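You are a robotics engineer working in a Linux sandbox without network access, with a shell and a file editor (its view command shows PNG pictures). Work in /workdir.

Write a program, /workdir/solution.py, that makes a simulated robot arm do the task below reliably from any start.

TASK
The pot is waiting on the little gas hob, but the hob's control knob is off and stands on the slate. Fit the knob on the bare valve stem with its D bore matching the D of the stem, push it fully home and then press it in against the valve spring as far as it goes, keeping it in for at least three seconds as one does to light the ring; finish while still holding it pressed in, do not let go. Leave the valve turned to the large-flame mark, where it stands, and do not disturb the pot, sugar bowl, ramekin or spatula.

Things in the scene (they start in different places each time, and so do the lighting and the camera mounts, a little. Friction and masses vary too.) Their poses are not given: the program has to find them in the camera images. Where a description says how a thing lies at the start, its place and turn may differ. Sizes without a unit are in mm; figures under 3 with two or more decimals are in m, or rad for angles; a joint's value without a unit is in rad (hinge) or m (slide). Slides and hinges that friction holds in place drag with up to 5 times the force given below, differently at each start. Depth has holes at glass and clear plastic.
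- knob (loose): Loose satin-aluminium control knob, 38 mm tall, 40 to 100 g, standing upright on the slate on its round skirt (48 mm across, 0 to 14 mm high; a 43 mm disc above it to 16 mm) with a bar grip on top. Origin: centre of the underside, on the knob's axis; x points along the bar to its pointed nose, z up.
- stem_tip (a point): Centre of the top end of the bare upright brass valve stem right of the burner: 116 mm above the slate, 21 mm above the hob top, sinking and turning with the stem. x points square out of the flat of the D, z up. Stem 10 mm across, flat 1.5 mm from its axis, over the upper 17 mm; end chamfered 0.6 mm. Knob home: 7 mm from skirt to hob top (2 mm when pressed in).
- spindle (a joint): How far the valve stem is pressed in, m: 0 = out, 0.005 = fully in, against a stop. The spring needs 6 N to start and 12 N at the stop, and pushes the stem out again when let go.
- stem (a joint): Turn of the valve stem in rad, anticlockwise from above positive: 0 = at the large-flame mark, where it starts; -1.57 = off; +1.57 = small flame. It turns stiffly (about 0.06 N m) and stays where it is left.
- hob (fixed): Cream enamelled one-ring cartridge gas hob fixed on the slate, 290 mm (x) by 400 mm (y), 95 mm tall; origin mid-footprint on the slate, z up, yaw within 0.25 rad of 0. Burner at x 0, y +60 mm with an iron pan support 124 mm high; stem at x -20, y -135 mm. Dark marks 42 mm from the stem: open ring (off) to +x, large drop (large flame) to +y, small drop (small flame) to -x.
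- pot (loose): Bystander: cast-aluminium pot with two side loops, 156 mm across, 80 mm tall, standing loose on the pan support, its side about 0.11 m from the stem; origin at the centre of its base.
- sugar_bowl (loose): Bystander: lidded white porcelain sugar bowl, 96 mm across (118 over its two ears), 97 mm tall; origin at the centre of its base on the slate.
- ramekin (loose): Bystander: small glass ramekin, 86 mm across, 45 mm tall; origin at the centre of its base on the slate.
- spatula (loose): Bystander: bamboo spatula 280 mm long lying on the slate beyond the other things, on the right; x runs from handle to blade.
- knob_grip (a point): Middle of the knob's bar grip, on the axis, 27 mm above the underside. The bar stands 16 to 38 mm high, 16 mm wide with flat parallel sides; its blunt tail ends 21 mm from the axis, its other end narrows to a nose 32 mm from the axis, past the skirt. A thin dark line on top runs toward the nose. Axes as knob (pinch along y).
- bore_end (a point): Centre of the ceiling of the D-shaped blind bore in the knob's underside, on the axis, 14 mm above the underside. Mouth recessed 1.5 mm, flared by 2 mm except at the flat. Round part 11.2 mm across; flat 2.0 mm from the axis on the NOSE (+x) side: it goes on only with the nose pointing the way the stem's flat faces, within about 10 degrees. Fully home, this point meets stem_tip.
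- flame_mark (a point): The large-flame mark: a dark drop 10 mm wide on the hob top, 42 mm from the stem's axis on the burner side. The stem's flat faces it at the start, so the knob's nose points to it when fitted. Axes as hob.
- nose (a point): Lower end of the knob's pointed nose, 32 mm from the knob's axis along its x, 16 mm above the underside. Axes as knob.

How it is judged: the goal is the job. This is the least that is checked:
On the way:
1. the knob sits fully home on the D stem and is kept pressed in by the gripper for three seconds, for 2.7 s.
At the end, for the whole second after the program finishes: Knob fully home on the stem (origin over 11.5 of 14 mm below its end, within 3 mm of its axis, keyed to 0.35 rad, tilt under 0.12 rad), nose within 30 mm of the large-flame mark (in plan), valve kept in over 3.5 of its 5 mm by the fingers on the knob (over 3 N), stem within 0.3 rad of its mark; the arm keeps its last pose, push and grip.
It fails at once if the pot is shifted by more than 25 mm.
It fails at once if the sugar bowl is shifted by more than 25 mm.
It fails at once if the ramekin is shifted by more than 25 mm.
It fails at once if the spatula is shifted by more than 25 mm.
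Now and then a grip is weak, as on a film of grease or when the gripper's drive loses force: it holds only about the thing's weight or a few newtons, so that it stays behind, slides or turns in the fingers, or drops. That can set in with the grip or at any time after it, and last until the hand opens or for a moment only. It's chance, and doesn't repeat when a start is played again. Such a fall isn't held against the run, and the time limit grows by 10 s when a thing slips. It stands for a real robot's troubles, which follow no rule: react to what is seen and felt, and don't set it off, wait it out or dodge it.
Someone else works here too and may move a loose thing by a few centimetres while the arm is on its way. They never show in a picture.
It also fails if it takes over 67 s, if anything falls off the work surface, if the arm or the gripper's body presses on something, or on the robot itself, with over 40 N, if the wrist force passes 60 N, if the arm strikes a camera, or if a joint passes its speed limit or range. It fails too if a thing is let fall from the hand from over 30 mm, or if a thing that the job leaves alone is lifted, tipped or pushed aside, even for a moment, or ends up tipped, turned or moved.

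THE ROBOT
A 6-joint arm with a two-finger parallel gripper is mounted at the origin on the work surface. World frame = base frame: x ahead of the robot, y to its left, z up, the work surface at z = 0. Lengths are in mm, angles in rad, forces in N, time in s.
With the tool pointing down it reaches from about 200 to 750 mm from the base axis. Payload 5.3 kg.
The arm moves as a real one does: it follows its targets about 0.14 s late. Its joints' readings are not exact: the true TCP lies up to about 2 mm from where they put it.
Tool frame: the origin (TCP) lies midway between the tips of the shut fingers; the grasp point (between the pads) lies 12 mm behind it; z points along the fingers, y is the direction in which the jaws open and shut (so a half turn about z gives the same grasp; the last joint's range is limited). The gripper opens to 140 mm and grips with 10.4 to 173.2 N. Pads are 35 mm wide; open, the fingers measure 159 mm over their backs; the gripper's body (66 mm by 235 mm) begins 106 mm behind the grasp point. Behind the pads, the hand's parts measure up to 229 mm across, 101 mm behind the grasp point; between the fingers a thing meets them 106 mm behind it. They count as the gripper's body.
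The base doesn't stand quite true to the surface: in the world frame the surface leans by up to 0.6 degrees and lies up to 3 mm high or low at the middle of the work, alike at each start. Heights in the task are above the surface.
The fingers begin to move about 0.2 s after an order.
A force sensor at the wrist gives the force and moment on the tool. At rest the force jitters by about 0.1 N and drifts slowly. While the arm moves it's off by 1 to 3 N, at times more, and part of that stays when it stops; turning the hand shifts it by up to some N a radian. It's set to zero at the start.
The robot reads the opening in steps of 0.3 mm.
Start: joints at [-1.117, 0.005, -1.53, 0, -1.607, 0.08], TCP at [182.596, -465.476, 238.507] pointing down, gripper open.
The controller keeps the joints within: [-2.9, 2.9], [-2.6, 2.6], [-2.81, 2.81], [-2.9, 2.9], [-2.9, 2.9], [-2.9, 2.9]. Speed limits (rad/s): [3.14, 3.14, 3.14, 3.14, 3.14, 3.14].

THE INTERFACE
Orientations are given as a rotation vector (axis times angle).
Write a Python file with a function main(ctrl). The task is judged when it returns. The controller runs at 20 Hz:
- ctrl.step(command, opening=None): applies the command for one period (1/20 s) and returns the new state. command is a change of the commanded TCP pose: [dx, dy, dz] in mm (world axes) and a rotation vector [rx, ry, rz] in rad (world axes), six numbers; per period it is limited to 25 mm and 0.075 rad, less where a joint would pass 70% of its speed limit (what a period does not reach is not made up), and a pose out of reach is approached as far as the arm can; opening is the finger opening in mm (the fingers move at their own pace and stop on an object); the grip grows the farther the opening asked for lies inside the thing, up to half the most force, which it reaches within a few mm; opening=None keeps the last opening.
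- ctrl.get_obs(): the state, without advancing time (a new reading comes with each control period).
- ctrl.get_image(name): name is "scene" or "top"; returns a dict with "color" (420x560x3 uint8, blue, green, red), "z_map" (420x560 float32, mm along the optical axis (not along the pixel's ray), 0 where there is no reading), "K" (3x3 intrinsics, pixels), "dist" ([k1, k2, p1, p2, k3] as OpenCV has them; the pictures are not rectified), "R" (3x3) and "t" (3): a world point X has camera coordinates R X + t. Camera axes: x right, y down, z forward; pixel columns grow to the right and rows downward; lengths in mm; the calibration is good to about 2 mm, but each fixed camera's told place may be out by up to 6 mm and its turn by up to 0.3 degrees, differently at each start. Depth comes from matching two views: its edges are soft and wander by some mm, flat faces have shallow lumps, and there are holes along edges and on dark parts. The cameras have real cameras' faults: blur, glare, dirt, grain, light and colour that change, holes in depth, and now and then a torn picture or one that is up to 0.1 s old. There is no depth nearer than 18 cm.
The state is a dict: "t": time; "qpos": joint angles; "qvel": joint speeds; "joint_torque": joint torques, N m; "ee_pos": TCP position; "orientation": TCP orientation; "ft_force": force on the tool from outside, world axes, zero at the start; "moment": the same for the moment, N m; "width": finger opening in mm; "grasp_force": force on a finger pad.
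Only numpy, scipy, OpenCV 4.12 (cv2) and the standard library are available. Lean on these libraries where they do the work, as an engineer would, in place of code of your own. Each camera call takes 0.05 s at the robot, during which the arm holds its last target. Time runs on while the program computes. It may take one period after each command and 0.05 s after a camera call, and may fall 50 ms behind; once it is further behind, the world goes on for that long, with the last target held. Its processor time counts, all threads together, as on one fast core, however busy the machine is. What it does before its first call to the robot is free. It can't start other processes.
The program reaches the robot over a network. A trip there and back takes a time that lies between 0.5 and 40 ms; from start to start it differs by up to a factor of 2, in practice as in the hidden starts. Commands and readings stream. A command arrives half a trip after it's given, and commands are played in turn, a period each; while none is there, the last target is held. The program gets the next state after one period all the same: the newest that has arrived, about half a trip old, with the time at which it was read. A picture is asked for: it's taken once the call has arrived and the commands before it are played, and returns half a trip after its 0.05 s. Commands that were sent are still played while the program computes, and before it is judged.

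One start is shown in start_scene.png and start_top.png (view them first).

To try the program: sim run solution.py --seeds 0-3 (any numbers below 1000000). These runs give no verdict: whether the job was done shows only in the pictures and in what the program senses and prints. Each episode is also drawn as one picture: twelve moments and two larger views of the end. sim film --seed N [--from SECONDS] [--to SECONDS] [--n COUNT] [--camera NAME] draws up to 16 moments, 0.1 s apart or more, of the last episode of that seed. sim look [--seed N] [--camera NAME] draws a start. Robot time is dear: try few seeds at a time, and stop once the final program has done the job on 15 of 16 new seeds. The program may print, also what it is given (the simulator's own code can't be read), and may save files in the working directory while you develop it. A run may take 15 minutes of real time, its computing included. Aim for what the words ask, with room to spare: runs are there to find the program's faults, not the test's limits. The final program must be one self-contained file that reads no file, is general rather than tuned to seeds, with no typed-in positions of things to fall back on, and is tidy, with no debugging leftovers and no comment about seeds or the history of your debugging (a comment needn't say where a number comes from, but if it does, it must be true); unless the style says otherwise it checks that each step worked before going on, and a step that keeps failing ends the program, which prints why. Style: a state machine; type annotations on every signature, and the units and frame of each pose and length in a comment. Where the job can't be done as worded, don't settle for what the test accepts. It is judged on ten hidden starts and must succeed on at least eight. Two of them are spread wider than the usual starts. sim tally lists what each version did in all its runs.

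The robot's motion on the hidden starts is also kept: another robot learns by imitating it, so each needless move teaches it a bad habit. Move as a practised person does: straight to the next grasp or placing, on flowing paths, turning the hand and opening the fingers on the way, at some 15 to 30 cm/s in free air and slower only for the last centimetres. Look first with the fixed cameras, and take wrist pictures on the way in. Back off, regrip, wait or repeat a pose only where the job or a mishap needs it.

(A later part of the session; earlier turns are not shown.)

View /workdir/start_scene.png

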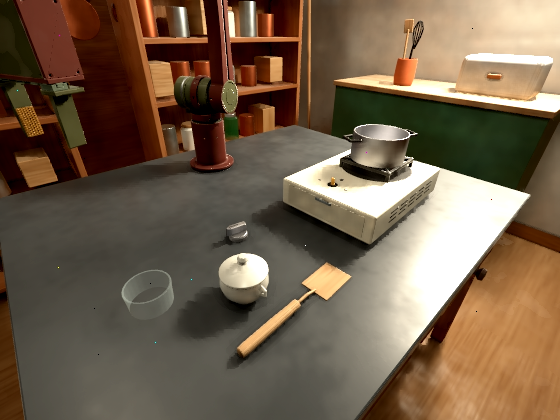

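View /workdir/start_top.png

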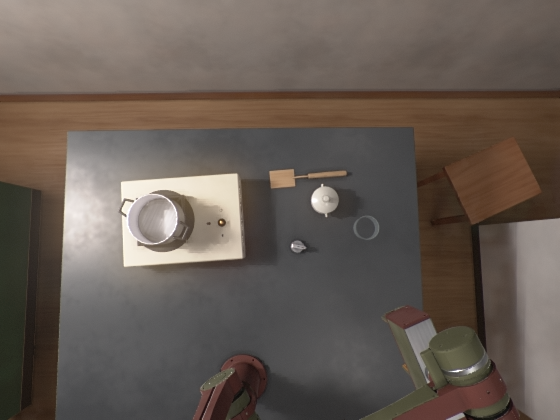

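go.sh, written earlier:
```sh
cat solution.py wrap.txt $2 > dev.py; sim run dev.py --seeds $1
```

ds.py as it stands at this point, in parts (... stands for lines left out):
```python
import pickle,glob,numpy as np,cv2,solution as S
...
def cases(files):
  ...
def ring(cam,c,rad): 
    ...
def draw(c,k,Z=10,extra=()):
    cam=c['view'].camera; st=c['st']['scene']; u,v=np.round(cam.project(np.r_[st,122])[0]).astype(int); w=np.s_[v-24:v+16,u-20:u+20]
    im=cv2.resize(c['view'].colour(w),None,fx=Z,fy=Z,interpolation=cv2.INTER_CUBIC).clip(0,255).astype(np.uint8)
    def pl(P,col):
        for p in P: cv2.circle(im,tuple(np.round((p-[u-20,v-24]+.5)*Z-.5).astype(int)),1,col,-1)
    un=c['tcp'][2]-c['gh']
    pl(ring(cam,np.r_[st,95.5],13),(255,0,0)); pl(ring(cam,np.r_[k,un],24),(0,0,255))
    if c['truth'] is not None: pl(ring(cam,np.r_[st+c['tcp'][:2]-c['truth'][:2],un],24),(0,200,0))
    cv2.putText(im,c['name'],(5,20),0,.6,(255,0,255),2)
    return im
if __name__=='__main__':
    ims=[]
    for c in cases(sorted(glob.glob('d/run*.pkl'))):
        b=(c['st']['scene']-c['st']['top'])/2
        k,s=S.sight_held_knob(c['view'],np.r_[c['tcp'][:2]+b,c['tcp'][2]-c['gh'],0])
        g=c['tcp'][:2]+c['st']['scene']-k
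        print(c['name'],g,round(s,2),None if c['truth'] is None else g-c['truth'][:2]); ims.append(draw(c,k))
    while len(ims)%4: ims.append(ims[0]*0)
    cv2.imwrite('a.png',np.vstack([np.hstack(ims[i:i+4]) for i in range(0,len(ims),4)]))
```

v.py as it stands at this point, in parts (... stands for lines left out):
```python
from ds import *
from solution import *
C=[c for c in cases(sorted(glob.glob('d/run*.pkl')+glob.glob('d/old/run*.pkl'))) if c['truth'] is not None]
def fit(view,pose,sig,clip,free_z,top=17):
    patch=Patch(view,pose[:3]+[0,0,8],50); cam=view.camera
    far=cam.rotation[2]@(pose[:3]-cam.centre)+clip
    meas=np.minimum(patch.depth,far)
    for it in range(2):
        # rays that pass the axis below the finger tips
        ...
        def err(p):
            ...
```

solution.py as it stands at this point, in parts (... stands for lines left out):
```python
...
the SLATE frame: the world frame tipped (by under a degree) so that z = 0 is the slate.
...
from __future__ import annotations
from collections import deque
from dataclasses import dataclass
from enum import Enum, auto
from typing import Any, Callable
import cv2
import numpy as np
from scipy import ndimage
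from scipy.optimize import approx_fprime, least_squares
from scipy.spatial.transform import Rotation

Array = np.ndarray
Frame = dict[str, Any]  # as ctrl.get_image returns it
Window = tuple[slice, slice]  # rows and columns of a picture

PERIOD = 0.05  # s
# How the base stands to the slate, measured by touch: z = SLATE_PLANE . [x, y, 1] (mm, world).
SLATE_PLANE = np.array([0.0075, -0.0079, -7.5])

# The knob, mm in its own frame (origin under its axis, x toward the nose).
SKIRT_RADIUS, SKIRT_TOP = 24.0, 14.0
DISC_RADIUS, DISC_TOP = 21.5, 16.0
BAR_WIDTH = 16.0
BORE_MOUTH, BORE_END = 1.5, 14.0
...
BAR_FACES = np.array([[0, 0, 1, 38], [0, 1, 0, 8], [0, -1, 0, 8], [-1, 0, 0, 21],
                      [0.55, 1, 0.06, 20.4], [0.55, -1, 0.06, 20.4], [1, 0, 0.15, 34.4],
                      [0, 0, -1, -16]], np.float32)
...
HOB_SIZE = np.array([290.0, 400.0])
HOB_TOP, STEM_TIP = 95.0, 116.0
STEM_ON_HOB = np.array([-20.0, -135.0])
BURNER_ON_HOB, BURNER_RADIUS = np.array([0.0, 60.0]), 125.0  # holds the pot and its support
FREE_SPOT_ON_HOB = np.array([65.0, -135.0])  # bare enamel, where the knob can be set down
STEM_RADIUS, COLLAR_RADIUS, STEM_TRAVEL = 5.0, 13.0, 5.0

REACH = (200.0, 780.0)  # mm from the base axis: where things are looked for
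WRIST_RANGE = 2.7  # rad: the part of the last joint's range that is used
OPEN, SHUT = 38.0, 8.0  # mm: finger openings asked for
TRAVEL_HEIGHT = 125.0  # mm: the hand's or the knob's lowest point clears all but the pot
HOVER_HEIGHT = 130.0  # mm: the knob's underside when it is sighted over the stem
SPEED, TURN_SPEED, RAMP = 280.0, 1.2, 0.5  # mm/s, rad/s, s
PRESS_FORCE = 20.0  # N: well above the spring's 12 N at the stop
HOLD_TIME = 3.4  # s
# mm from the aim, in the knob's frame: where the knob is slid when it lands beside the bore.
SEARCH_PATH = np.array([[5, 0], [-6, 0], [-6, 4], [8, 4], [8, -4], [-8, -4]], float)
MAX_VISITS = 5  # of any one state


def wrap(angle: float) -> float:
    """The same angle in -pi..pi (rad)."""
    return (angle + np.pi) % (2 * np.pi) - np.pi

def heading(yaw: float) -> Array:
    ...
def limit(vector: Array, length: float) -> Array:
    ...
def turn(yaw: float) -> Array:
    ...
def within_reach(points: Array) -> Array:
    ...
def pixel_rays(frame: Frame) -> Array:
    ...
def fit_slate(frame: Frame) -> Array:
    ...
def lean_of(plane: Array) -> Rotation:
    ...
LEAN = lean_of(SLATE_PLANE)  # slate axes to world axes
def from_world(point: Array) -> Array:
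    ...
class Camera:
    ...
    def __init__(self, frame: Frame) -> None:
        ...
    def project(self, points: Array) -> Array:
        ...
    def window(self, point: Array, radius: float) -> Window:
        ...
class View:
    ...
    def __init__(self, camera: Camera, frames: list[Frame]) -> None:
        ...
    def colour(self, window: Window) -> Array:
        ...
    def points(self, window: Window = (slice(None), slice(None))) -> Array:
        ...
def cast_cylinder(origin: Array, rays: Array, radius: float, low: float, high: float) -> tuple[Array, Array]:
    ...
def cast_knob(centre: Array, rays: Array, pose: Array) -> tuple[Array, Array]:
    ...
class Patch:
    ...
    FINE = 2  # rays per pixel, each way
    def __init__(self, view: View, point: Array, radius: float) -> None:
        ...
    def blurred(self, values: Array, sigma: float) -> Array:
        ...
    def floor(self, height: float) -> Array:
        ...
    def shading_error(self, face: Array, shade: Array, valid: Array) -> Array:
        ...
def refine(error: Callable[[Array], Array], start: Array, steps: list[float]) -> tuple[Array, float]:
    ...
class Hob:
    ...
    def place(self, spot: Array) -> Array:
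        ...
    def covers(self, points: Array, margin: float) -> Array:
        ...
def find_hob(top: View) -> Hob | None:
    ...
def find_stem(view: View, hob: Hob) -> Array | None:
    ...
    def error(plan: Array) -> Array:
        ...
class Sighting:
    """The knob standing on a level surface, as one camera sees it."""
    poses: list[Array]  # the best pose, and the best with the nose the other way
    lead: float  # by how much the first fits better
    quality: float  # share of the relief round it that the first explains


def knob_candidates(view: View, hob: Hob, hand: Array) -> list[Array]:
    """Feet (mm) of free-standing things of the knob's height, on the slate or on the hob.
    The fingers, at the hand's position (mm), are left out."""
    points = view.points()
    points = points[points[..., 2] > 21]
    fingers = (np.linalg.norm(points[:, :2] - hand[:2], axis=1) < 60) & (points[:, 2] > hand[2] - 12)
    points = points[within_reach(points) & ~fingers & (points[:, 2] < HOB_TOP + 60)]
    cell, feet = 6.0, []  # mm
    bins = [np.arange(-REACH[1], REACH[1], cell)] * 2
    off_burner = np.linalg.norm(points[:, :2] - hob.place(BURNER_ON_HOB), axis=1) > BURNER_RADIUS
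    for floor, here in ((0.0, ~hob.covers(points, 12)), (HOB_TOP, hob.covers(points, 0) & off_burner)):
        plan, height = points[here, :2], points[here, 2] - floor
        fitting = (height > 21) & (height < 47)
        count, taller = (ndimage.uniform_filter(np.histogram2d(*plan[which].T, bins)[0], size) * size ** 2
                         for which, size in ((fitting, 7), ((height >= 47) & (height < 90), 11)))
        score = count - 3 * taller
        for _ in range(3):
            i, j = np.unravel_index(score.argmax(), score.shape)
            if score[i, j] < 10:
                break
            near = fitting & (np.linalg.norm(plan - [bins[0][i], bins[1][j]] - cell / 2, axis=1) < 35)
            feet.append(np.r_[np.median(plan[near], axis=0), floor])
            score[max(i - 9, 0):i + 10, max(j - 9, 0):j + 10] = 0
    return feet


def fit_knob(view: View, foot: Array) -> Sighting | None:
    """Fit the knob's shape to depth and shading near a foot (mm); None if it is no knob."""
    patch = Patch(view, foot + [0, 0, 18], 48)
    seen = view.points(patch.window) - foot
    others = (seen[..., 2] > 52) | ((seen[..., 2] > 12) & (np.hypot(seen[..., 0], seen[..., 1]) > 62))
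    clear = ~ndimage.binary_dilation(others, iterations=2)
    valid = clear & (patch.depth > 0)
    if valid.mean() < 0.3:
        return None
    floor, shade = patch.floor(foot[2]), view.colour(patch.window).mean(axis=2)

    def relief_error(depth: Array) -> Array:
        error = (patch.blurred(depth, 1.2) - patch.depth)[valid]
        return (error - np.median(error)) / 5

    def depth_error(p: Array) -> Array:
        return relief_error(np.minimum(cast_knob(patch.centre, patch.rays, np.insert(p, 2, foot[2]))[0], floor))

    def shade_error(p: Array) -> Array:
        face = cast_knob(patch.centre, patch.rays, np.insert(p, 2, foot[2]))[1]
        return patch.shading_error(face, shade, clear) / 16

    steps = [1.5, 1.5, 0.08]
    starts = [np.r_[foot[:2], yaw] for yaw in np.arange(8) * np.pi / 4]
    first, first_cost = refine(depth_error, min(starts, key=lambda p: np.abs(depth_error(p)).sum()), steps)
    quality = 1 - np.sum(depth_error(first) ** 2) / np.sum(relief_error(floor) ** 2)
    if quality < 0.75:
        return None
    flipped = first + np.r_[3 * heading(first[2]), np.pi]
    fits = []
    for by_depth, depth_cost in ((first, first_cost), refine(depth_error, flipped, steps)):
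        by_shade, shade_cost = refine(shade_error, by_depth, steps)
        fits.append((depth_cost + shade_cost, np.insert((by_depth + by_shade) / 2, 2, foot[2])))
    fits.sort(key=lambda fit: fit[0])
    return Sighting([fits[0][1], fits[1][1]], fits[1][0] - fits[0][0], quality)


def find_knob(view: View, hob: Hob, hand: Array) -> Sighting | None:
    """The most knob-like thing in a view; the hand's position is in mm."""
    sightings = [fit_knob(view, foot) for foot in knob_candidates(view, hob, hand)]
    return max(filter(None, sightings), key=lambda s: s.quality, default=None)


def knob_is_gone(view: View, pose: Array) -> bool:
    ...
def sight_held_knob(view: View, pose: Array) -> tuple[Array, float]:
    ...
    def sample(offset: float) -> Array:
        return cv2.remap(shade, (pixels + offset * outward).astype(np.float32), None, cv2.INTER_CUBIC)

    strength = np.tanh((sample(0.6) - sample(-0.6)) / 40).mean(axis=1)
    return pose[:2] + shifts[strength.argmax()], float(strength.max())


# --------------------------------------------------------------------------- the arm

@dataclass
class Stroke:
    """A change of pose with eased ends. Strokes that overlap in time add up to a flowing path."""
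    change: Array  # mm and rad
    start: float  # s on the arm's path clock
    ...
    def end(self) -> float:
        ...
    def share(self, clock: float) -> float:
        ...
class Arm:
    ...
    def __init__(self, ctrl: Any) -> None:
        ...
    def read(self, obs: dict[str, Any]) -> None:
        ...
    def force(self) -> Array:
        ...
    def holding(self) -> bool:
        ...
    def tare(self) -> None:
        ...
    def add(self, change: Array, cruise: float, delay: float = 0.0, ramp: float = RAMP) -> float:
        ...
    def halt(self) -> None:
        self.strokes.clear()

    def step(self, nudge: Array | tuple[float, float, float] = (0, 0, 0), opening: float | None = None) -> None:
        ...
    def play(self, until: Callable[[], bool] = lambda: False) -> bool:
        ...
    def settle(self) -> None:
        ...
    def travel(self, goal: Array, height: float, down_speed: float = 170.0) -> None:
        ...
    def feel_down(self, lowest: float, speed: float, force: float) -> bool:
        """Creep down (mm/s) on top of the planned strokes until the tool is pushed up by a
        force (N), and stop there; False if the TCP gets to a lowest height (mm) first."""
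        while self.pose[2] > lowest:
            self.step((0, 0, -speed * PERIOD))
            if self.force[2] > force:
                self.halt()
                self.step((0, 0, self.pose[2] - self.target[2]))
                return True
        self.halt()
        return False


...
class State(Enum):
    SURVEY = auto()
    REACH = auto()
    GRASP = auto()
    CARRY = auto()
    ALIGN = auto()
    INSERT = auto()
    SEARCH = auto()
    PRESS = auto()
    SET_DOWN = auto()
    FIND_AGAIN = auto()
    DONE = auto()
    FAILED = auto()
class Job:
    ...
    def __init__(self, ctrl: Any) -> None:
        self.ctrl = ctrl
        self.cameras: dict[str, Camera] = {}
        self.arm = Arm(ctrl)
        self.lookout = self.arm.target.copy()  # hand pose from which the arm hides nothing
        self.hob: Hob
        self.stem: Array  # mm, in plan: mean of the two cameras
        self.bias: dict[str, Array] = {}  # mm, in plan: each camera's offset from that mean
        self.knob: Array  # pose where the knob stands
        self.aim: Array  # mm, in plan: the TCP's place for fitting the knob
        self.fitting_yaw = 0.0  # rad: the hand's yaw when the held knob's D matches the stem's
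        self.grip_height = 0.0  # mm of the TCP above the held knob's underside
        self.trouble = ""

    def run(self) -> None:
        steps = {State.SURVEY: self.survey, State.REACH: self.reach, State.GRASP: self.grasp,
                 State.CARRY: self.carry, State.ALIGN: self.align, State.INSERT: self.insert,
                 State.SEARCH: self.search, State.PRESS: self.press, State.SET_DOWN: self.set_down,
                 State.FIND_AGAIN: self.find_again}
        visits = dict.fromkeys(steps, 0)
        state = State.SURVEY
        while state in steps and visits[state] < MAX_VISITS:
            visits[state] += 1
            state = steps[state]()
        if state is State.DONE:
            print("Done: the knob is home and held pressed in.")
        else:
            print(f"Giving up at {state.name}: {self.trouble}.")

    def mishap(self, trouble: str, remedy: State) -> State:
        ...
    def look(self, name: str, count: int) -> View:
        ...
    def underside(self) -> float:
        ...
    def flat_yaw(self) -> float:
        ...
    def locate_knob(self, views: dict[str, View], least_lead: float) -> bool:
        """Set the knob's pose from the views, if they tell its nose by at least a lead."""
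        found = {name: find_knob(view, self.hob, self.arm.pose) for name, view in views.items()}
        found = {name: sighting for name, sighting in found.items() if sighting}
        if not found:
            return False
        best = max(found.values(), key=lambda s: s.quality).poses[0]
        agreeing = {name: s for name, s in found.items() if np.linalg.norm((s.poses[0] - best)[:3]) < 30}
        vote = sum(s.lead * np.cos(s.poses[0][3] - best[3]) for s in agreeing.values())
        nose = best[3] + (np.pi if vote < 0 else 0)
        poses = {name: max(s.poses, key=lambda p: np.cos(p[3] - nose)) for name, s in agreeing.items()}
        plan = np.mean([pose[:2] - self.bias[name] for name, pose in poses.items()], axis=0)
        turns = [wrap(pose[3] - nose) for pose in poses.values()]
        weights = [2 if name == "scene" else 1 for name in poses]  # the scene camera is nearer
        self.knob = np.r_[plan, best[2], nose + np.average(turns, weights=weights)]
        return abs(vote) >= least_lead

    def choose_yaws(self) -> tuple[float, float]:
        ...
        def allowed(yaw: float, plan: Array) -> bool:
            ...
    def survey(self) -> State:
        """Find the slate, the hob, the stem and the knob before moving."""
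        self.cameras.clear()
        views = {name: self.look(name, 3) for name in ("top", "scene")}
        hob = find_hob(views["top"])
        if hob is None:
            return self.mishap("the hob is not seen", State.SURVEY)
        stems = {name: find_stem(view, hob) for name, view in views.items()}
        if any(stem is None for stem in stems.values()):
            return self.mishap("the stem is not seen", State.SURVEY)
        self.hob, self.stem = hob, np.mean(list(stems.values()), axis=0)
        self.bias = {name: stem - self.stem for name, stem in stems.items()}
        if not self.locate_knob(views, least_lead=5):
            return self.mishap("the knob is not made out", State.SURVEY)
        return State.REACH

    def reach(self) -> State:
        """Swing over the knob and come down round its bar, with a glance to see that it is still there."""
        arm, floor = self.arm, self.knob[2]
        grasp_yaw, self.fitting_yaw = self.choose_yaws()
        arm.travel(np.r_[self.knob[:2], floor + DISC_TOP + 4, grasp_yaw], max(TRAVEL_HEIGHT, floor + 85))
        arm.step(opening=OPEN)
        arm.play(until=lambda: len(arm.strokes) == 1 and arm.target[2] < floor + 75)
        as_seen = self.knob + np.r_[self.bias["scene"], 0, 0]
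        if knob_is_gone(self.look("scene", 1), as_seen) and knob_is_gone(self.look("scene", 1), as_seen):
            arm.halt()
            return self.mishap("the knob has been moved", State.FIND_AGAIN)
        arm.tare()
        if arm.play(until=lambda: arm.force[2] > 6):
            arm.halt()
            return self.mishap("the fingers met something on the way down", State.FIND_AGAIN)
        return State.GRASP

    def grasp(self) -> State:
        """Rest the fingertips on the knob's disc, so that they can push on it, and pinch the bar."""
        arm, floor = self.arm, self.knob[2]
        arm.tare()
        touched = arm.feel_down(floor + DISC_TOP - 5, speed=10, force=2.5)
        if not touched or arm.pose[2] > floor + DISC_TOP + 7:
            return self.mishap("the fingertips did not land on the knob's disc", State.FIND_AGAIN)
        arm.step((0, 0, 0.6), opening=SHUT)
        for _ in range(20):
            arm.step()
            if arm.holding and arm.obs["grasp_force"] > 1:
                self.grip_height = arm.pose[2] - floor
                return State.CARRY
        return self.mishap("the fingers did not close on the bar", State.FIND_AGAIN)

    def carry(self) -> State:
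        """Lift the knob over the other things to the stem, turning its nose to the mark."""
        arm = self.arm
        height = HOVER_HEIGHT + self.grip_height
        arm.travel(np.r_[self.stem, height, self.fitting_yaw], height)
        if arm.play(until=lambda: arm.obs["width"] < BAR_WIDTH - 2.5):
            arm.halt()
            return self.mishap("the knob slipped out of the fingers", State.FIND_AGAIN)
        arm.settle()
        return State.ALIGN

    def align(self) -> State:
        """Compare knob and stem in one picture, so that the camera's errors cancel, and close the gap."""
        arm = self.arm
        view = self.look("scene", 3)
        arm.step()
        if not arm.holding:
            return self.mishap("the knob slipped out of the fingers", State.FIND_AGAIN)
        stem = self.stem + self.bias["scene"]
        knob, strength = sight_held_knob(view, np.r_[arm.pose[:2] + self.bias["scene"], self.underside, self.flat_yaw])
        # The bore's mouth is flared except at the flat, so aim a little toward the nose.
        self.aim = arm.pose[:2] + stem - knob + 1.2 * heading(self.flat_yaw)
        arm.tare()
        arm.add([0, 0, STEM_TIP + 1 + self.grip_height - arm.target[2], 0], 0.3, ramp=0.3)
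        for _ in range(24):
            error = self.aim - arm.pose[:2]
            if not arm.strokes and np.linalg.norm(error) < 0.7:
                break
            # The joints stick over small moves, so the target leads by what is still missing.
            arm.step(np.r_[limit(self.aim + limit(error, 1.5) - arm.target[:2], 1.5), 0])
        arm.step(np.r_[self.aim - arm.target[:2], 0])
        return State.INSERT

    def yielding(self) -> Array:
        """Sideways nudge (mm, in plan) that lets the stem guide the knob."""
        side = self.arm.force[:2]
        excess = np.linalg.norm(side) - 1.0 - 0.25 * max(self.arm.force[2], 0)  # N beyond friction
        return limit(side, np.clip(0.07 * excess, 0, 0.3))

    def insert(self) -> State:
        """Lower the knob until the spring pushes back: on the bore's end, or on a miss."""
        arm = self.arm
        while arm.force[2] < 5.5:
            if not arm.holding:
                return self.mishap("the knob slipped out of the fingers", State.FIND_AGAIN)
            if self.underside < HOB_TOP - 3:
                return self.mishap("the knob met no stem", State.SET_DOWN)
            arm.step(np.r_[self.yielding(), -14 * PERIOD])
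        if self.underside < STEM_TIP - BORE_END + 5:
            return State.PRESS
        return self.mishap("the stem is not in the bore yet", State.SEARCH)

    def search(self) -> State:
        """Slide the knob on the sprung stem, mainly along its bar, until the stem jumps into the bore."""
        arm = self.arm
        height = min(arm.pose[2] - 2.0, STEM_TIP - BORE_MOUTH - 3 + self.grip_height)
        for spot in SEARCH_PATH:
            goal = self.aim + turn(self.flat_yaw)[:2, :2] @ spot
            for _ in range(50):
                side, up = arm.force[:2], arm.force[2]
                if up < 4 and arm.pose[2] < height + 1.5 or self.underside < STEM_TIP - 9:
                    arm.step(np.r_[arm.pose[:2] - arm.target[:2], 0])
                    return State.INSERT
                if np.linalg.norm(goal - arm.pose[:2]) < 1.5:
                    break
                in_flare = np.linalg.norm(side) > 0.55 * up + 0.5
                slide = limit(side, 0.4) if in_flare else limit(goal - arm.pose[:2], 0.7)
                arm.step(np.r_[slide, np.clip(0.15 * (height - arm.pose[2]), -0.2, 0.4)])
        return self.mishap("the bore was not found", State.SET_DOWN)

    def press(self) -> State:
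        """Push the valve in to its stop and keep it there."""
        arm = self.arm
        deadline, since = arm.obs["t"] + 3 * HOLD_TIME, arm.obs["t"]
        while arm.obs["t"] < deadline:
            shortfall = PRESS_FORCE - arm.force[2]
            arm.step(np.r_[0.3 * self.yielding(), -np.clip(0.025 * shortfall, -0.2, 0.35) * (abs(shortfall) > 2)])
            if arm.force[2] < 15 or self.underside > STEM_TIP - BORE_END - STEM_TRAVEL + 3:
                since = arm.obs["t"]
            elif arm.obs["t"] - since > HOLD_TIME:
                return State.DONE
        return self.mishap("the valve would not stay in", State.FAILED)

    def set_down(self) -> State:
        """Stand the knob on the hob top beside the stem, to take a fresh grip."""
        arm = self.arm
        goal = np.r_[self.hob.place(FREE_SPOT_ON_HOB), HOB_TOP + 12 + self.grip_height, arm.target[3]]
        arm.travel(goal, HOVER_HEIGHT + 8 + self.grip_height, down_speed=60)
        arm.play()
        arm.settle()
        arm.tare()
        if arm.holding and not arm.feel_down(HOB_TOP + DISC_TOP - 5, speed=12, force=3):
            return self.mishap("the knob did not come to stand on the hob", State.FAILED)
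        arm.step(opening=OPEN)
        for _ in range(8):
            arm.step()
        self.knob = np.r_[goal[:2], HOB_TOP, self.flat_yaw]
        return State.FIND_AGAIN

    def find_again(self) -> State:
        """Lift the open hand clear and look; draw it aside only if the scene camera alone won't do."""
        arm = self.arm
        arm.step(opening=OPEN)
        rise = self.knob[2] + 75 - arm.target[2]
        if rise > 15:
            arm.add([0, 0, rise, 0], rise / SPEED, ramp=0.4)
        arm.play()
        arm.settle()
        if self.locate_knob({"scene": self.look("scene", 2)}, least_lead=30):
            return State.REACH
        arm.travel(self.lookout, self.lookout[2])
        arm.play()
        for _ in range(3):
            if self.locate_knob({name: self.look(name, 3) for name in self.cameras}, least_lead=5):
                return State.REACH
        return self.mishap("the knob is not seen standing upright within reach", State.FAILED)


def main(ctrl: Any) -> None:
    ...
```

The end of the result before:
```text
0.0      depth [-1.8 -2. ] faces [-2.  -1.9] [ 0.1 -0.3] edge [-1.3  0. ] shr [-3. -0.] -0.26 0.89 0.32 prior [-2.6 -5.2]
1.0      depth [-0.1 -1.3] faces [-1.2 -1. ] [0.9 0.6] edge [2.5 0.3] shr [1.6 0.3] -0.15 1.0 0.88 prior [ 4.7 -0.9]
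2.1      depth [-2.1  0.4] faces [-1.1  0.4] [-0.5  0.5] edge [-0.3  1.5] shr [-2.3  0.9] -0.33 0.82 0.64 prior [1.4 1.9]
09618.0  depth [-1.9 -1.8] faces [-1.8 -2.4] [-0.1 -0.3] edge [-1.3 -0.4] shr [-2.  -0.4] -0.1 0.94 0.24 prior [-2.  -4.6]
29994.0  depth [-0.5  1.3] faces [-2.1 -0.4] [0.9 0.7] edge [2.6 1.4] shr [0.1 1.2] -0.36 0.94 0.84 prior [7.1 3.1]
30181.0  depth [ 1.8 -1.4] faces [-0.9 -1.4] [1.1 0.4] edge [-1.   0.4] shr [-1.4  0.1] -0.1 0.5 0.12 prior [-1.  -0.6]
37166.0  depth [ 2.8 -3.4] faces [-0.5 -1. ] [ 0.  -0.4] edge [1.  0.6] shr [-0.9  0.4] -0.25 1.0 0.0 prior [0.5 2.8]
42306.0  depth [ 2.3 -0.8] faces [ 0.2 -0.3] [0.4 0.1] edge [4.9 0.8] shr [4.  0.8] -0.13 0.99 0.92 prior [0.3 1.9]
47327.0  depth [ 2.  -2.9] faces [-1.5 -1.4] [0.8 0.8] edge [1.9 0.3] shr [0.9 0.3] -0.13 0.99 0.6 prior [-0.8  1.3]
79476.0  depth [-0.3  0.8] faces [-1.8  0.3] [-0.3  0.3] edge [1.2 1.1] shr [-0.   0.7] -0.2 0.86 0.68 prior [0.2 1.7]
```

```bash
cd /workdir; python3 - <<'E'
s=open('solution.py').read()
def cut(a,b,new):
    global s
    i=s.index(a); j=s.index(b,i); s=s[:i]+new+s[j:]
s=s.replace("-0.0079, -7.5]","-0.0079, -6.0]")
cut("# mm from the aim, in the knob","MAX_VISITS",'''# Where the knob is slid when it lands beside the bore: mm from the aim, along and across the
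# scene camera's line of sight. Much farther out, the stem would drop into the hollow skirt.
SEARCH_PATH = np.array([[5, 0], [-6, 0], [-5, 3.5], [6, 3.5], [6, -3.5], [-5, -3.5]], float)
''')
cut("def knob_candidates(","    cell, feet",'''def standing_points(view: View, hand: Array) -> Array:
    """Points (mm) of the things in a view, without the fingers at the hand's position (mm)."""
    points = view.points()
    points = points[points[..., 2] > 21]
    fingers = (np.linalg.norm(points[:, :2] - hand[:2], axis=1) < 60) & (points[:, 2] > hand[2] - 12)
    return points[within_reach(points) & ~fingers & (points[:, 2] < HOB_TOP + 60)]


def knob_candidates(points: Array, hob: Hob) -> list[Array]:
    """Feet (mm) where the knob may stand, given standing points (mm): on the stem, or under
    free-standing things of its height on the slate or on the hob."""
''')
s=s.replace("cell, feet = 6.0, []  # mm","cell, feet = 6.0, [np.r_[hob.place(STEM_ON_HOB), STEM_TIP - BORE_END]]  # mm")
s=s.replace("floor, shade = patch.floor(foot[2]), view","floor, shade = patch.floor(min(foot[2], HOB_TOP)), view")
cut("def find_knob(","# --------------------------------------------------------------------------- the arm",'''def find_knob(view: View, points: Array, hob: Hob) -> Sighting | None:
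    """The most knob-like thing in a view with its standing points (mm)."""
    sightings = [fit_knob(view, foot) for foot in knob_candidates(points, hob)]
    return max(filter(None, sightings), key=lambda s: s.quality, default=None)


def glance_at_knob(view: View, pose: Array) -> tuple[bool, bool]:
    """Whether the knob is seen at a pose, and whether the camera sees through that place.
    Neither is so when the place is hidden."""
    patch = Patch(view, pose[:3] + [0, 0, 18], 40)
    floor = patch.floor(min(pose[2], HOB_TOP))
    knob = patch.blurred(np.minimum(cast_knob(patch.centre, patch.rays, pose)[0], floor), 1.2)
    relief = patch.blurred(floor, 1.2) - knob
    behind = ((patch.depth - knob) / np.maximum(relief, 1))[relief > 18]
    return bool(np.mean(np.abs(behind) < 0.4) > 0.5), bool(np.mean(behind > 0.6) > 0.2)


def fit_held_skirt(view: View, pose: Array) -> Array:
    """Position (mm) of the knob held over the hob near a pose, from the depth of its skirt."""
    camera = view.camera
    patch = Patch(view, pose[:3] + [0, 0, 8], 55)
    far = camera.rotation[2] @ (pose[:3] - camera.centre) + 35  # mm: all beyond is background
    backdrop, rays = np.minimum(patch.floor(HOB_TOP), far), camera.rays[patch.window]
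    position = pose[:3]
    for _ in range(2):
        # Where each ray passes the knob's axis tells which pixels miss the fingers and the stem.
        eye = camera.centre - position
        passing = eye - rays * ((rays[..., :2] @ eye[:2]) / (rays[..., :2] ** 2).sum(axis=-1))[..., None]
        aside, height = np.hypot(passing[..., 0], passing[..., 1]), passing[..., 2]
        valid = ((patch.depth > 0) & (aside < 38) & (height < np.where(aside > 17, 14, 9))
                 & (height > np.where(aside > 9, -22, -6)))
        if valid.sum() < 40:
            return np.full(3, np.nan)

        def error(p: Array) -> Array:
            depth = np.minimum(cast_knob(patch.centre, patch.rays, np.r_[p, pose[3]])[0], backdrop)
            return (patch.blurred(depth, 1.0) - np.minimum(patch.depth, far))[valid] / 3

        position = refine(error, position, [1.2] * 3)[0]
    return position


def trace_held_skirt(view: View, position: Array) -> Array:
    """Plan position (mm) of the held knob, sharpened from a position (mm) by the outline of
    its skirt against the bright hob, as far as that outline shows."""
    camera = view.camera
    window = camera.window(position, 60)
    toward = camera.centre[:2] - position[:2]
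    round_skirt = np.r_[[-np.pi / 2] * 3, np.linspace(-1.4, 1.4, 19), [np.pi / 2] * 3]  # rad
    rim = SKIRT_RADIUS * heading(np.arctan2(toward[1], toward[0]) + round_skirt).T
    outline = camera.project(position + np.c_[rim, np.r_[9, 6, 3, np.zeros(19), 3, 6, 9]])
    outline -= [window[1].start, window[0].start]
    along = np.gradient(outline, axis=0)
    outward = along[:, ::-1] * [-1, 1] / np.linalg.norm(along, axis=1)[:, None]
    origin, *moved = camera.project(position + np.array([[0, 0, 0], [1, 0, 0], [0, 1, 0]]))
    pixels_per_mm = outward @ (np.array(moved) - origin).T

    offsets = np.linspace(-2.5, 2.5, 51)  # pixels outward
    shade = cv2.GaussianBlur(view.colour(window).mean(axis=2), (0, 0), 0.5)
    samples = (outline[:, None] + offsets[:, None] * outward[:, None]).astype(np.float32)
    profiles = cv2.remap(shade, samples, None, cv2.INTER_CUBIC)
    rises = profiles[:, 10:] - profiles[:, :-10]
    edges = offsets[5:-5][rises.argmax(axis=1)]
    weights = np.clip(rises.max(axis=1) / 30, 0, 1) * (np.abs(edges) < 1.9)
    edges += 0.35 * (profiles[:, -5] > 250)  # overexposed enamel eats into the outline
    shift = least_squares(lambda d: np.r_[weights * (pixels_per_mm @ d - edges) / 0.4, d / 2.5],
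                          np.zeros(2), loss="cauchy").x
    return position[:2] + shift


''')
s=s.replace('''        found = {name: find_knob(view, self.hob, self.arm.pose) for name, view in views.items()}
''','''        points = {name: standing_points(view, self.arm.pose) for name, view in views.items()}
        self.obstacles = np.vstack(list(points.values()))
        found = {name: find_knob(view, points[name], self.hob) for name, view in views.items()}
''')
s=s.replace("        self.aim: Array","        self.obstacles: Array  # mm: points of the things seen at the last look\n        self.aim: Array")
cut("    def reach(self)","    def yielding(",'''    def reach(self) -> State:
        """Swing over the knob and down to just above it, and glance whether it is still there."""
        arm, floor = self.arm, self.knob[2]
        grasp_yaw, self.fitting_yaw = self.choose_yaws()
        near = np.linalg.norm(self.obstacles[:, :2] - self.knob[:2], axis=1) < 110
        free_hop = (np.linalg.norm(arm.target[:2] - self.knob[:2]) < 60
                    and np.sum(self.obstacles[near, 2] > floor + 52) < 10)
        height = max(arm.target[2], floor + LOOK_HEIGHT) if free_hop else max(TRAVEL_HEIGHT, floor + 85)
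        arm.travel(np.r_[self.knob[:2], floor + 50, grasp_yaw], height)
        arm.step(opening=OPEN)
        arm.play(until=lambda: len(arm.strokes) == 1 and arm.target[2] < floor + LOOK_HEIGHT)
        for _ in range(2):  # a second picture rules out a torn one
            self.knob_seen, gone = glance_at_knob(self.look("scene", 1), self.knob + np.r_[self.bias["scene"], 0, 0])
            if not gone:
                return State.GRASP
        arm.halt()
        return self.mishap("the knob has been moved", State.FIND_AGAIN)

    def grasp(self) -> State:
        """Come down round the bar until the fingertips all but rest on the knob's disc, so
        that they can push on it, and pinch."""
        arm, floor = self.arm, self.knob[2]
        level = floor + DISC_TOP + 0.5
        drop = floor + 50 - level
        arm.tare()
        arm.add([0, 0, -drop, 0], drop / (70 if self.knob_seen else 25), ramp=0.3)
        if arm.play(until=lambda: arm.force[2] > 7):
            arm.stop()
            if arm.pose[2] > level + 4:
                return self.mishap("the fingers met something on the way down", State.FIND_AGAIN)
        arm.settle()
        for _ in range(20):
            arm.step(opening=SHUT)
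            if arm.holding and arm.obs["grasp_force"] > 20:
                self.grip_height = arm.pose[2] - floor
                return State.CARRY
        return self.mishap("the fingers got no firm grip on the bar", State.FIND_AGAIN)

    def carry(self) -> State:
        """Lift the knob over the other things to the stem, turning its nose to the mark."""
        arm = self.arm
        height = HOVER_HEIGHT + self.grip_height
        arm.travel(np.r_[self.stem, height, self.fitting_yaw], height + 10)
        if arm.play(until=lambda: arm.obs["width"] < BAR_WIDTH - 2.5):
            arm.halt()
            return self.mishap("the knob slipped out of the fingers", State.FIND_AGAIN)
        arm.settle()
        return State.ALIGN

    def align(self) -> State:
        """Compare knob and stem in one camera, so that its errors cancel, and close the gap."""
        arm = self.arm
        view = self.look("scene", 3)
        arm.step()
        if arm.obs["width"] < BAR_WIDTH - 2.5:
            return self.mishap("the knob slipped out of the fingers", State.FIND_AGAIN)
        expected = np.r_[arm.pose[:2] + self.bias["scene"], self.underside]  # mm, as that camera has it
        seen = fit_held_skirt(view, np.r_[expected, self.flat_yaw])
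        if not (arm.holding and np.linalg.norm((seen - expected)[:2]) < 16 and abs(seen[2] - expected[2]) < 4):
            return self.mishap("the knob has shifted in the fingers", State.SET_DOWN)
        knob = trace_held_skirt(view, np.r_[seen[:2], expected[2]])
        # The bore's mouth is flared except at the flat, so aim a little toward the nose.
        self.aim = self.stem + expected[:2] - knob + 1.1 * heading(self.flat_yaw)
        arm.tare()
        arm.add([0, 0, STEM_TIP + 1 + self.grip_height - arm.target[2], 0], 0.3, ramp=0.3)
        for _ in range(24):
            error = self.aim - arm.pose[:2]
            if not arm.strokes and np.linalg.norm(error) < 0.8:
                break
            # The joints stick over small moves, so the target leads by what is still missing.
            arm.step(np.r_[limit(self.aim + limit(error, 1.2) - arm.target[:2], 1.5), 0])
        arm.step(np.r_[self.aim - arm.target[:2], 0])
        return State.INSERT

''')
s=s.replace("        self.fitting_yaw = 0.0","        self.knob_seen = False  # at the glance before the grasp\n        self.fitting_yaw = 0.0")
s=s.replace("HOVER_HEIGHT = ","LOOK_HEIGHT = 62.0  # mm: the fingertips over the knob's foot while the scene camera looks at it\nHOVER_HEIGHT = ")
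s=s.replace('''        self.strokes.clear()
''','''        """Drop the planned strokes."""
        self.strokes.clear()

    def stop(self) -> None:
        """Halt, and take back the descent that the arm has not made yet."""
        self.halt()
        self.step((0, 0, self.pose[2] - self.target[2]))
''').replace('''                self.halt()
                self.step((0, 0, self.pose[2] - self.target[2]))
''','''                self.stop()
''')
s=s.replace('''        """Slide the knob on the sprung stem, mainly along its bar, until the stem jumps into the bore."""
        arm = self.arm
''','''        """Slide the knob on the sprung stem until that jumps into the bore: first along the
        camera's line of sight, where the sighting is least sure."""
        arm = self.arm
        sight = self.stem - self.cameras["scene"].centre[:2]
''').replace("self.aim + turn(self.flat_yaw)[:2, :2] @ spot","self.aim + turn(np.arctan2(sight[1], sight[0]))[:2, :2] @ spot")
s=s.replace('''                side, up = arm.force[:2], arm.force[2]
''','''                side, up = arm.force[:2], arm.force[2]
                if not arm.holding:
                    return self.mishap("the knob shifted in the fingers", State.SET_DOWN)
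''')
s=s.replace('''            if not arm.holding:
                return self.mishap("the knob slipped out of the fingers", State.FIND_AGAIN)
            if self.underside <''','''            if not arm.holding:
                return self.mishap("the knob shifted in the fingers", State.SET_DOWN)
            if self.underside <''')
cut("    def press(self)","    def set_down(",'''    def press(self) -> State:
        """Push the valve in to its stop and keep it there, checking that the knob is on the stem's axis."""
        arm = self.arm
        since = arm.obs["t"]  # s: the valve has been fully in since then
        deadline, checked = since + 3 * HOLD_TIME, False
        while arm.obs["t"] < deadline:
            if not arm.holding or self.underside < HOB_TOP - 5:
                return self.mishap("the knob shifted in the fingers", State.SET_DOWN)
            up = arm.force[2]
            if up < PRESS_FORCE:
                arm.step(np.r_[self.yielding(), -np.clip(0.05 * (PRESS_FORCE - up), 0.1, 0.45)])
            else:
                arm.step((0, 0, 0.2 if up > 2 * PRESS_FORCE else 0))
            if up < SPRING_AT_STOP + 2 or self.underside > STEM_TIP - BORE_END - STEM_TRAVEL + 2:
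                since = arm.obs["t"]
            elif arm.obs["t"] - since > HOLD_TIME:
                return State.DONE
            elif arm.obs["t"] - since > 0.5 and not checked:
                home = np.r_[self.stem + self.bias["scene"], self.underside, self.flat_yaw]
                if np.linalg.norm((fit_held_skirt(self.look("scene", 3), home) - home[:3])[:2]) > 8:
                    return self.mishap("the stem is in the hollow of the skirt, not in the bore", State.SET_DOWN)
                checked = True
        return self.mishap("the knob would not go fully home", State.SET_DOWN)

''')
s=s.replace("PRESS_FORCE = 20.0  # N: well above the spring's 12 N at the stop","SPRING_AT_STOP, PRESS_FORCE = 12.0, 17.0  # N")
s=s.replace("rise = self.knob[2] + 75 - arm.target[2]\n        if rise > 15:","rise = self.knob[2] + LOOK_HEIGHT - arm.target[2]\n        if rise > 10:")
s=s.replace('''            return self.mishap("the stem is not seen", State.SURVEY)''','''            return self.mishap("the stem is not seen", State.SURVEY)
        if np.linalg.norm(stems["top"] - stems["scene"]) > 25:
            return self.mishap("the cameras disagree about the stem", State.SURVEY)''')
open('solution.py','w').write(s)
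t=open('ds.py').read()
t=t[:t.index("if __name__")]+'''if __name__=='__main__':
    import sys
    ims=[];E=[]
    for c in cases(sorted(glob.glob(sys.argv[1]))):
        b=(c['st']['scene']-c['st']['top'])/2; un=c['tcp'][2]-c['gh']; fy=c['hob'].yaw+np.pi/2
        p=S.fit_held_skirt(c['view'],np.r_[c['tcp'][:2]+b,un,fy]); k=S.trace_held_skirt(c['view'],np.r_[p[:2],un])
        ims.append(draw(c,k,6))
        pr=[q[3] for q in c['r']['pics'] if q[0]=='press'][-3:]
        if c['truth'] is None: print(c['name'],p-np.r_[c['tcp'][:2]+b,un]); continue
        k0=c['st']['scene']+c['tcp'][:2]-c['truth'][:2]
        d=p[:2]-c['view'].camera.centre[:2]; d/=np.linalg.norm(d); B=np.array([d,[d[1],-d[0]]])
        home=np.r_[c['st']['scene'],97,fy]
        fin=S.fit_held_skirt(S.View(c['view'].camera,pr),home)-home[:3] if pr else None
        E.append(np.r_[B@(p[:2]-k0),p[2]-un,B@(k-k0),B@(c['tcp'][:2]+b-k0)]); print(f"{c['name']:8s}",E[-1],fin)
    print('mean',np.mean(E,0),'sd',np.std(E,0))
    while len(ims)%8: ims.append(ims[0]*0)
    cv2.imwrite('a.png',np.vstack([np.hstack(ims[i:i+8]) for i in range(0,len(ims),8)]))
'''
open('ds.py','w').write(t)
E
mv d/run*.pkl d/old/; python3 ds.py 'd/old/run*.pkl'; sh go.sh 5,8-14 | cut -c1-190
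```

```text
0.0      [-3.3 -2.   1.1 -1.6 -0.5 -2.6 -5.2] None
09618.0  [-2.2 -2.1  0.3 -1.5 -0.8 -2.  -4.6] None
1.0      [ 0.2 -1.3 -0.4  0.6  0.2  4.7 -0.9] None
2.0 [ 0.1 -5.8 -1.1]
2.1      [-0.3  0.6 -1.5 -1.3  0.7  1.4  1.9] None
29994.0  [-0.9  1.3  0.2  0.2  1.3  7.1  3.1] None
30181.0  [ 1.2 -1.6  0.2 -0.1 -0.4 -1.  -0.6] None
37166.0  [ 3.4 -3.5 -0.9  1.3  0.6  0.5  2.8] None
42306.0  [ 1.2 -0.7  0.8  2.6  0.7  0.3  1.9] None
47327.0  [ 1.2 -2.8  0.5  0.8 -0.3 -0.8  1.3] None
54769.0 [0.7 0.5 2. ]
79476.0  [-0.9  1.2  1.  -0.2  0.3  0.2  1.7] None
mean [-0.  -1.1  0.1  0.1  0.2  0.8  0.2] sd [1.8 1.6 0.8 1.3 0.7 2.8 2.8]
seed 5: ran (15.77 s, 0.35 s of it while the program computed)
  peaks (forces smoothed over 0.04 s; joint_speed as a share of its limit): {'wrist_N': 19.52, 'joint_speed': 0.53}
  printed:
     0.88 survey     pose [ 184.4 -467.1  239.    -1.2] F [0. 0. 0.] w 140.2 g 0 under 239.0 (array([ 361.7, -361.4,    0. ]), -135, array([554.3,  47. ]), array([ 0. , -0.3]))
     3.38 reach      pose [ 361.6 -363.    82.9    0.8] F [-0.6  0.1  0.8] w 37.9 g 0 under 82.9 
     4.67 grasp      pose [ 361.9 -361.6   17.     0.8] F [-0.4  0.7 -0. ] w 15.6 g 87 under 0.0 
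     8.03 carry      pose [553.2  46.6 147.4  -1.7] F [ 0.1  1.1 -1.8] w 15.6 g 87 under 130.4 
     9.05 align      pose [552.3  46.5 135.4  -1.7] F [-0.1 -0.1  0.1] w 15.6 g 87 under 118.4 ('aim', array([551.9,  46.5]))
    10.40 insert     pose [552.3  46.5 118.4  -1.7] F [-0.3  0.   6. ] w 15.6 g 87 under 101.4 
    14.43 press      pose [553.   46.6 113.4  -1.7] F [-3.8 -0.8 20.2] w 15.6 g 87 under 96.4 
    Done: the knob is home and held pressed in.
    run 54270
seed 8: ran (21.06 s, 0.65 s of it while the program computed)
  peaks (forces smoothed over 0.04 s; joint_speed as a share of its limit): {'wrist_N': 23.43, 'joint_speed': 0.31}; upsets: ['knob was moved 16 mm at 2.2 s']
  printed:
     0.87 survey     pose [ 184.4 -467.1  239.    -1.2] F [0. 0. 0.] w 140.2 g 0 under 239.0 (array([ 413.9, -210.9,    0. ]), -40, array([561.7,  62.6]), array([-0.3,  3.5]))
    3.0 s: the knob has been moved; next FIND_AGAIN
     3.05 reach      pose [ 414.9 -209.9   88.1   -0.7] F [ 0.5 -0.5 -0.3] w 37.9 g 0 under 88.1 
     6.57 find_again pose [ 184.7 -465.2  239.    -1.2] F [-0.2 -0.1  0. ] w 37.9 g 0 under 239.0 (array([ 423. , -197.6,    0. ]), -38, array([561.7,  62.6]), array([-0.3,  3.5]))
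     8.72 reach      pose [ 424.3 -197.5   88.6   -0.7] F [0.2 0.4 1.1] w 37.9 g 0 under 88.6 
    10.02 grasp      pose [ 423.2 -197.8   17.1   -0.7] F [-0.3 -0.4  0.6] w 15.6 g 87 under 0.0 
    13.27 carry      pose [560.7  61.7 147.5   1.7] F [ 0.2  0.1 -0.8] w 15.6 g 87 under 130.4 
    14.24 align      pose [557.8  66.2 134.9   1.7] F [ 0.  -0.  -0.3] w 15.6 g 87 under 117.9 ('aim', array([558.2,  66.1]))
    15.64 insert     pose [558.3  65.3 118.2   1.7] F [-1.   0.6  6.5] w 15.6 g 87 under 101.1 
    19.67 press      pose [558.4  65.3 113.2   1.7] F [-6.6  0.3 23.4] w 15.6 g 87 under 96.2 
    Done: the knob is home and held pressed in.
    run 61725
seed 9: ran (20.0 s, 0.57 s of it while the program computed)
  peaks (forces smoothed over 0.04 s; joint_speed as a share of its limit): {'wrist_N': 22.22, 'joint_speed': 0.42}; upsets: ['knob was moved 22 mm at 2.2 s']
  printed:
     0.81 survey     pose [ 184.4 -467.1  239.    -1.2] F [0. 0. 0.] w 140.2 g 0 under 239.0 (array([ 481., -278.,    0.]), 57, array([591.4,  -8.1]), array([-4.1, -0.8]))
    3.0 s: the knob has been moved; next FIND_AGAIN
     3.02 reach      pose [ 482.2 -278.1   84.8   -2.1] F [-0.3  0.6  0.4] w 37.9 g 0 under 84.8 
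     6.52 find_again pose [ 185.5 -466.7  238.8   -1.2] F [-0.4 -0.2 -0.6] w 37.9 g 0 under 238.8 (array([ 461.8, -287.8,    0. ]), 58, array([591.4,  -8.1]), array([-4.1, -0.8]))
     8.55 reach      pose [ 462.3 -288.    88.4   -2.1] F [-0.2 -0.1 -0.2] w 37.9 g 0 under 88.4 
     9.85 grasp      pose [ 461.7 -287.9   16.8   -2.1] F [-0.7 -0.2  0.6] w 15.6 g 87 under 0.0 
    12.30 carry      pose [590.3  -9.  147.   -1.4] F [-0.7 -0.1 -1.5] w 15.6 g 87 under 130.2 
    13.26 align      pose [590.1  -6.4 135.9  -1.4] F [-0.1 -0.4 -0.5] w 15.6 g 87 under 119.1 ('aim', array([590.3,  -6.8]))
    14.61 insert     pose [590.5  -7.3 118.1  -1.4] F [-1.3  0.1  6.1] w 15.6 g 87 under 101.3 
    18.62 press      pose [590.6  -7.2 113.1  -1.4] F [-6.8 -0.1 22.4] w 15.6 g 87 under 96.3 
    Done: the knob is home and held pressed in.
    run 91319
seed 10: ran (14.3 s, 0.35 s of it while the program computed)
  peaks (forces smoothed over 0.04 s; joint_speed as a share of its limit): {'wrist_N': 22.46, 'joint_speed': 0.25}
  printed:
     0.81 survey     pose [ 184.4 -467.1  239.    -1.2] F [0. 0. 0.] w 140.2 g 0 under 239.0 (array([ 457.5, -414.7,    0. ]), 91, array([555.6,  -9.1]), array([-2.3,  5.2]))
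     2.69 reach      pose [ 459.1 -415.9   83.7   -1.6] F [ 0.8  0.3 -0.2] w 37.9 g 0 under 83.7 
     3.89 grasp      pose [ 457.7 -415.1   17.1   -1.6] F [-0.9  0.3  0.3] w 15.6 g 87 under 0.0 
     6.59 carry      pose [554.9 -10.1 147.8  -1.8] F [-0.9  0.2 -1.8] w 15.6 g 87 under 130.7 
     7.58 align      pose [554.7  -9.8 136.2  -1.8] F [-0.1  0.1  0. ] w 15.6 g 87 under 119.1 ('aim', array([554.3, -10.1]))
     8.93 insert     pose [553.6 -10.3 118.4  -1.8] F [-1.9  6.5  6.2] w 15.6 g 87 under 101.3 
    12.97 press      pose [553.7 -10.1 113.6  -1.8] F [-5.9 -0.4 22.4] w 15.6 g 87 under 96.5 
    Done: the knob is home and held pressed in.
    run 55609
seed 11: ran (15.97 s, 0.36 s of it while the program computed)
  peaks (forces smoothed over 0.04 s; joint_speed as a share of its limit): {'wrist_N': 25.02, 'joint_speed': 0.32}
  printed:
     0.88 survey     pose [ 184.3 -467.1  239.    -1.2] F [0. 0. 0.] w 140.2 g 0 under 239.0 (array([ 491.1, -343.3,    0. ]), -104, array([493.8,  21.7]), array([-0.1, -1.1]))
     2.93 reach      pose [ 492.7 -344.1   90.9   -1.8] F [ 0.8 -0.7  0.9] w 37.9 g 0 under 90.9 
     4.23 grasp      pose [ 491.2 -343.6   17.1   -1.8] F [-1.2  0.5 -0.9] w 15.6 g 87 under 0.0 
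     7.98 carry      pose [493.6  21.3 148.3   1.3] F [-1.5  1.  -2. ] w 15.6 g 87 under 131.3 
     9.16 align      pose [497.5  23.3 134.5   1.3] F [ 0.1 -0.5 -0.2] w 15.6 g 87 under 117.5 ('aim', array([497.7,  23.6]))
    10.46 insert     pose [496.7  23.3 118.8   1.3] F [-2.2 -0.5  6.1] w 15.6 g 87 under 101.8 
    14.63 press      pose [496.7  23.4 113.6   1.3] F [-7.5 -1.5 24.5] w 15.6 g 87 under 96.6 
    Done: the knob is home and held pressed in.
    run 93717
seed 12: ran (16.58 s, 0.37 s of it while the program computed)
  peaks (forces smoothed over 0.04 s; joint_speed as a share of its limit): {'wrist_N': 25.09, 'joint_speed': 0.38}
  printed:
     0.89 survey     pose [ 184.4 -467.1  239.    -1.2] F [0. 0. 0.] w 140.2 g 0 under 239.0 (array([ 437. , -289.5,    0. ]), -112, array([512.4,  64.4]), array([-0.1,  2.1]))
     2.89 reach      pose [ 437.9 -289.7   86.8   -1.9] F [-0.8 -0.3 -1.1] w 37.9 g 0 under 86.8 
     4.19 grasp      pose [ 437.1 -289.7   17.1   -1.9] F [-0.2 -0.2  0.8] w 15.6 g 87 under 0.0 
     8.19 carry      pose [511.7  63.9 148.    1.4] F [ 0.2 -0.4 -0.6] w 15.6 g 87 under 130.9 
     9.27 align      pose [514.1  62.2 135.3   1.4] F [ 0.2  0.1 -0.1] w 15.6 g 87 under 118.3 ('aim', array([514.1,  62.6]))
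    9.9 s: the stem is not in the bore yet; next SEARCH
     9.87 insert     pose [514.8  62.1 129.4   1.4] F [-1.4  7.3  6. ] w 15.6 g 87 under 112.3 
    10.47 search     pose [513.5  62.8 125.8   1.4] F [-2.   2.7  0.8] w 15.6 g 87 under 108.7 
    11.22 insert     pose [513.4  62.9 118.5   1.4] F [-3.   1.4  6.2] w 15.6 g 87 under 101.4 
    15.24 press      pose [513.5  62.8 113.5   1.4] F [-6.9  3.3 25.2] w 15.6 g 87 under 96.4 
    Done: the knob is home and held pressed in.
    run 12444
seed 13: ran (61.45 s, 0.88 s of it while the program computed)
  peaks (forces smoothed over 0.04 s; joint_speed as a share of its limit): {'wrist_N': 50.14, 'joint_speed': 0.54}; upsets: ['knob was moved 32 mm at 2.3 s']
  printed:
     0.88 survey     pose [ 184.4 -467.1  239.    -1.2] F [0. 0. 0.] w 140.2 g 0 under 239.0 (array([ 591.8, -207.9,    0. ]), 157, array([552.6,  55.9]), array([-2.8,  0.5]))
    3.6 s: the knob has been moved; next FIND_AGAIN
     3.56 reach      pose [ 594.2 -208.8   84.8   -0.4] F [-0.2  0.  -0.6] w 37.9 g 0 under 84.8 
     3.95 find_again pose [ 592.  -208.4   60.4   -0.4] F [ 0.3 -0.  -0.3] w 37.9 g 0 under 60.4 (array([ 577.3, -235. ,    0. ]), 157, array([552.6,  55.9]), array([-2.8,  0.5]))
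     4.98 reach      pose [ 579.2 -235.5   90.9   -0.4] F [ 0.4 -0.6  0.1] w 37.9 g 0 under 90.9 
     6.28 grasp      pose [ 577.3 -235.5   17.1   -0.4] F [ 0.5  0.7 -0.3] w 15.6 g 87 under 0.0 
     8.68 carry      pose [552.4  54.9 146.7  -1.7] F [ 0.8  0.7 -1.7] w 15.6 g 87 under 129.6 
     9.69 align      pose [554.9  53.5 136.6  -1.7] F [-0.2 -0.1 -0.1] w 15.6 g 87 under 119.6 ('aim', array([555. ,  53.6]))
    10.84 insert     pose [555.3  53.5 121.4  -1.7] F [-0.9  0.1  6.1] w 15.6 g 87 under 104.3 
    21.0 s: the knob would not go fully home; next SET_DOWN
    21.04 press      pose [555.7  53.4 116.5  -1.7] F [-6.   0.8 22.7] w 15.6 g 87 under 99.4 
    24.04 set_down   pose [641.2  40.9 115.   -1.7] F [-0.4 -0.2  0.2] w 37.3 g 0 under 97.9 
    25.15 find_again pose [641.   41.1 156.   -1.7] F [ 0.  -0.2  1.2] w 37.9 g 0 under 138.9 (array([640. ,  42.2,  95. ]), 82, array([552.6,  55.9]), array([-2.8,  0.5]))
    25.78 reach      pose [640.4  41.  154.6  -1.7] F [0.3 0.  0.9] w 37.9 g 0 under 137.5 
    27.13 grasp      pose [640.   42.3 112.   -1.7] F [-0.3  0.3  0.8] w 15.6 g 87 under 95.0 
    28.18 carry      pose [552.6  55.7 147.7  -1.7] F [-0.8  0.1 -1.5] w 15.6 g 87 under 130.6 
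    29.19 align      pose [555.6  53.6 136.8  -1.7] F [0.5 0.2 0.3] w 15.6 g 87 under 119.7 ('aim', array([555.5,  53.5]))
    30.19 insert     pose [555.8  54.  123.2  -1.7] F [-1.   1.   6.8] w 15.6 g 87 under 106.2 
    40.4 s: the knob would not go fully home; next SET_DOWN
    40.39 press      pose [555.9  54.3 118.3  -1.7] F [-6.  -0.6 22.3] w 15.6 g 87 under 101.3 
    43.24 set_down   pose [641.1  41.  116.9  -1.7] F [-0.1  0.1  0.5] w 37.3 g 0 under 99.8 
    48.27 find_again pose [ 184.9 -464.1  243.6   -1.2] F [ 0.1 -0.1  1.4] w 37.9 g 0 under 226.6 (array([639.6,  41.2,  95. ]), 82, array([552.6,  55.9]), array([-2.8,  0.5]))
    51.31 reach      pose [633.8  37.  169.3  -1.7] F [-0.6  1.4  0.5] w 37.9 g 0 under 152.3 
    52.61 grasp      pose [639.7  41.  112.   -1.7] F [-0.9 -1.7  0.4] w 15.6 g 87 under 95.0 
    53.66 carry      pose [552.6  55.6 147.8  -1.7] F [-1.  -1.4 -1.1] w 15.6 g 87 under 130.7 
    54.72 align      pose [555.1  53.2 136.1  -1.7] F [ 0.2  0.1 -0.1] w 15.6 g 87 under 119.0 ('aim', array([555.3,  53.8]))
    56.07 insert     pose [555.7  53.8 118.3  -1.7] F [-1.1  3.3  6.3] w 15.6 g 87 under 101.3 
    60.08 press      pose [555.9  54.4 113.3  -1.7] F [-5.6 -1.5 21.8] w 15.6 g 87 under 96.3 
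    Done: the knob is home and held pressed in.
    run 52558
seed 14: ran (16.07 s, 0.36 s of it while the program computed)
  peaks (forces smoothed over 0.04 s; joint_speed as a share of its limit): {'wrist_N': 23.24, 'joint_speed': 0.46}
  printed:
     0.88 survey     pose [ 184.4 -467.1  239.    -1.2] F [0. 0. 0.] w 140.2 g 0 under 239.0 (array([ 549.7, -170.5,    0. ]), -170, array([591. ,   1.2]), array([ 0.5, -2.8]))
     3.43 reach      pose [ 552.3 -171.3   87.1    0.2] F [ 0.3 -0.2  1.1] w 37.9 g 0 under 87.1 
     4.73 grasp      pose [ 549.8 -170.8   17.1    0.2] F [-1.3 -0.5 -1.2] w 15.6 g 87 under 0.0 
     7.28 carry      pose [590.8   1.1 148.5  -1.4] F [-1.2 -0.5 -1.7] w 15.6 g 87 under 131.4 
     8.41 align      pose [593.7  -3.1 134.   -1.4] F [-0.4 -0.  -0. ] w 15.6 g 87 under 116.9 ('aim', array([593.9,  -2.6]))
    9.0 s: the stem is not in the bore yet; next SEARCH
     8.96 insert     pose [594.4  -3.  130.8  -1.4] F [-0.9  0.1  5.9] w 15.6 g 87 under 113.7 
     9.66 search     pose [592.1  -1.  124.7  -1.4] F [9.2 0.4 0.3] w 15.6 g 87 under 107.6 
    10.71 insert     pose [594.   -1.4 118.1  -1.4] F [-3.9  7.9  6. ] w 15.6 g 87 under 101.0 
    14.73 press      pose [594.   -1.1 113.3  -1.4] F [-7.  -0.  22.7] w 15.6 g 87 under 96.2 
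    Done: the knob is home and held pressed in.
    run 91012
seed 5 drawn, picture: /workdir/pics/film_29_5.png
seed 8 drawn, picture: /workdir/pics/film_29_8.png
seed 9 drawn, picture: /workdir/pics/film_29_9.png
seed 10 drawn, picture: /workdir/pics/film_29_10.png
seed 11 drawn, picture: /workdir/pics/film_29_11.png
seed 12 drawn, picture: /workdir/pics/film_29_12.png
seed 13 drawn, picture: /workdir/pics/film_29_13.png
seed 14 drawn, picture: /workdir/pics/film_29_14.png
8 run
```

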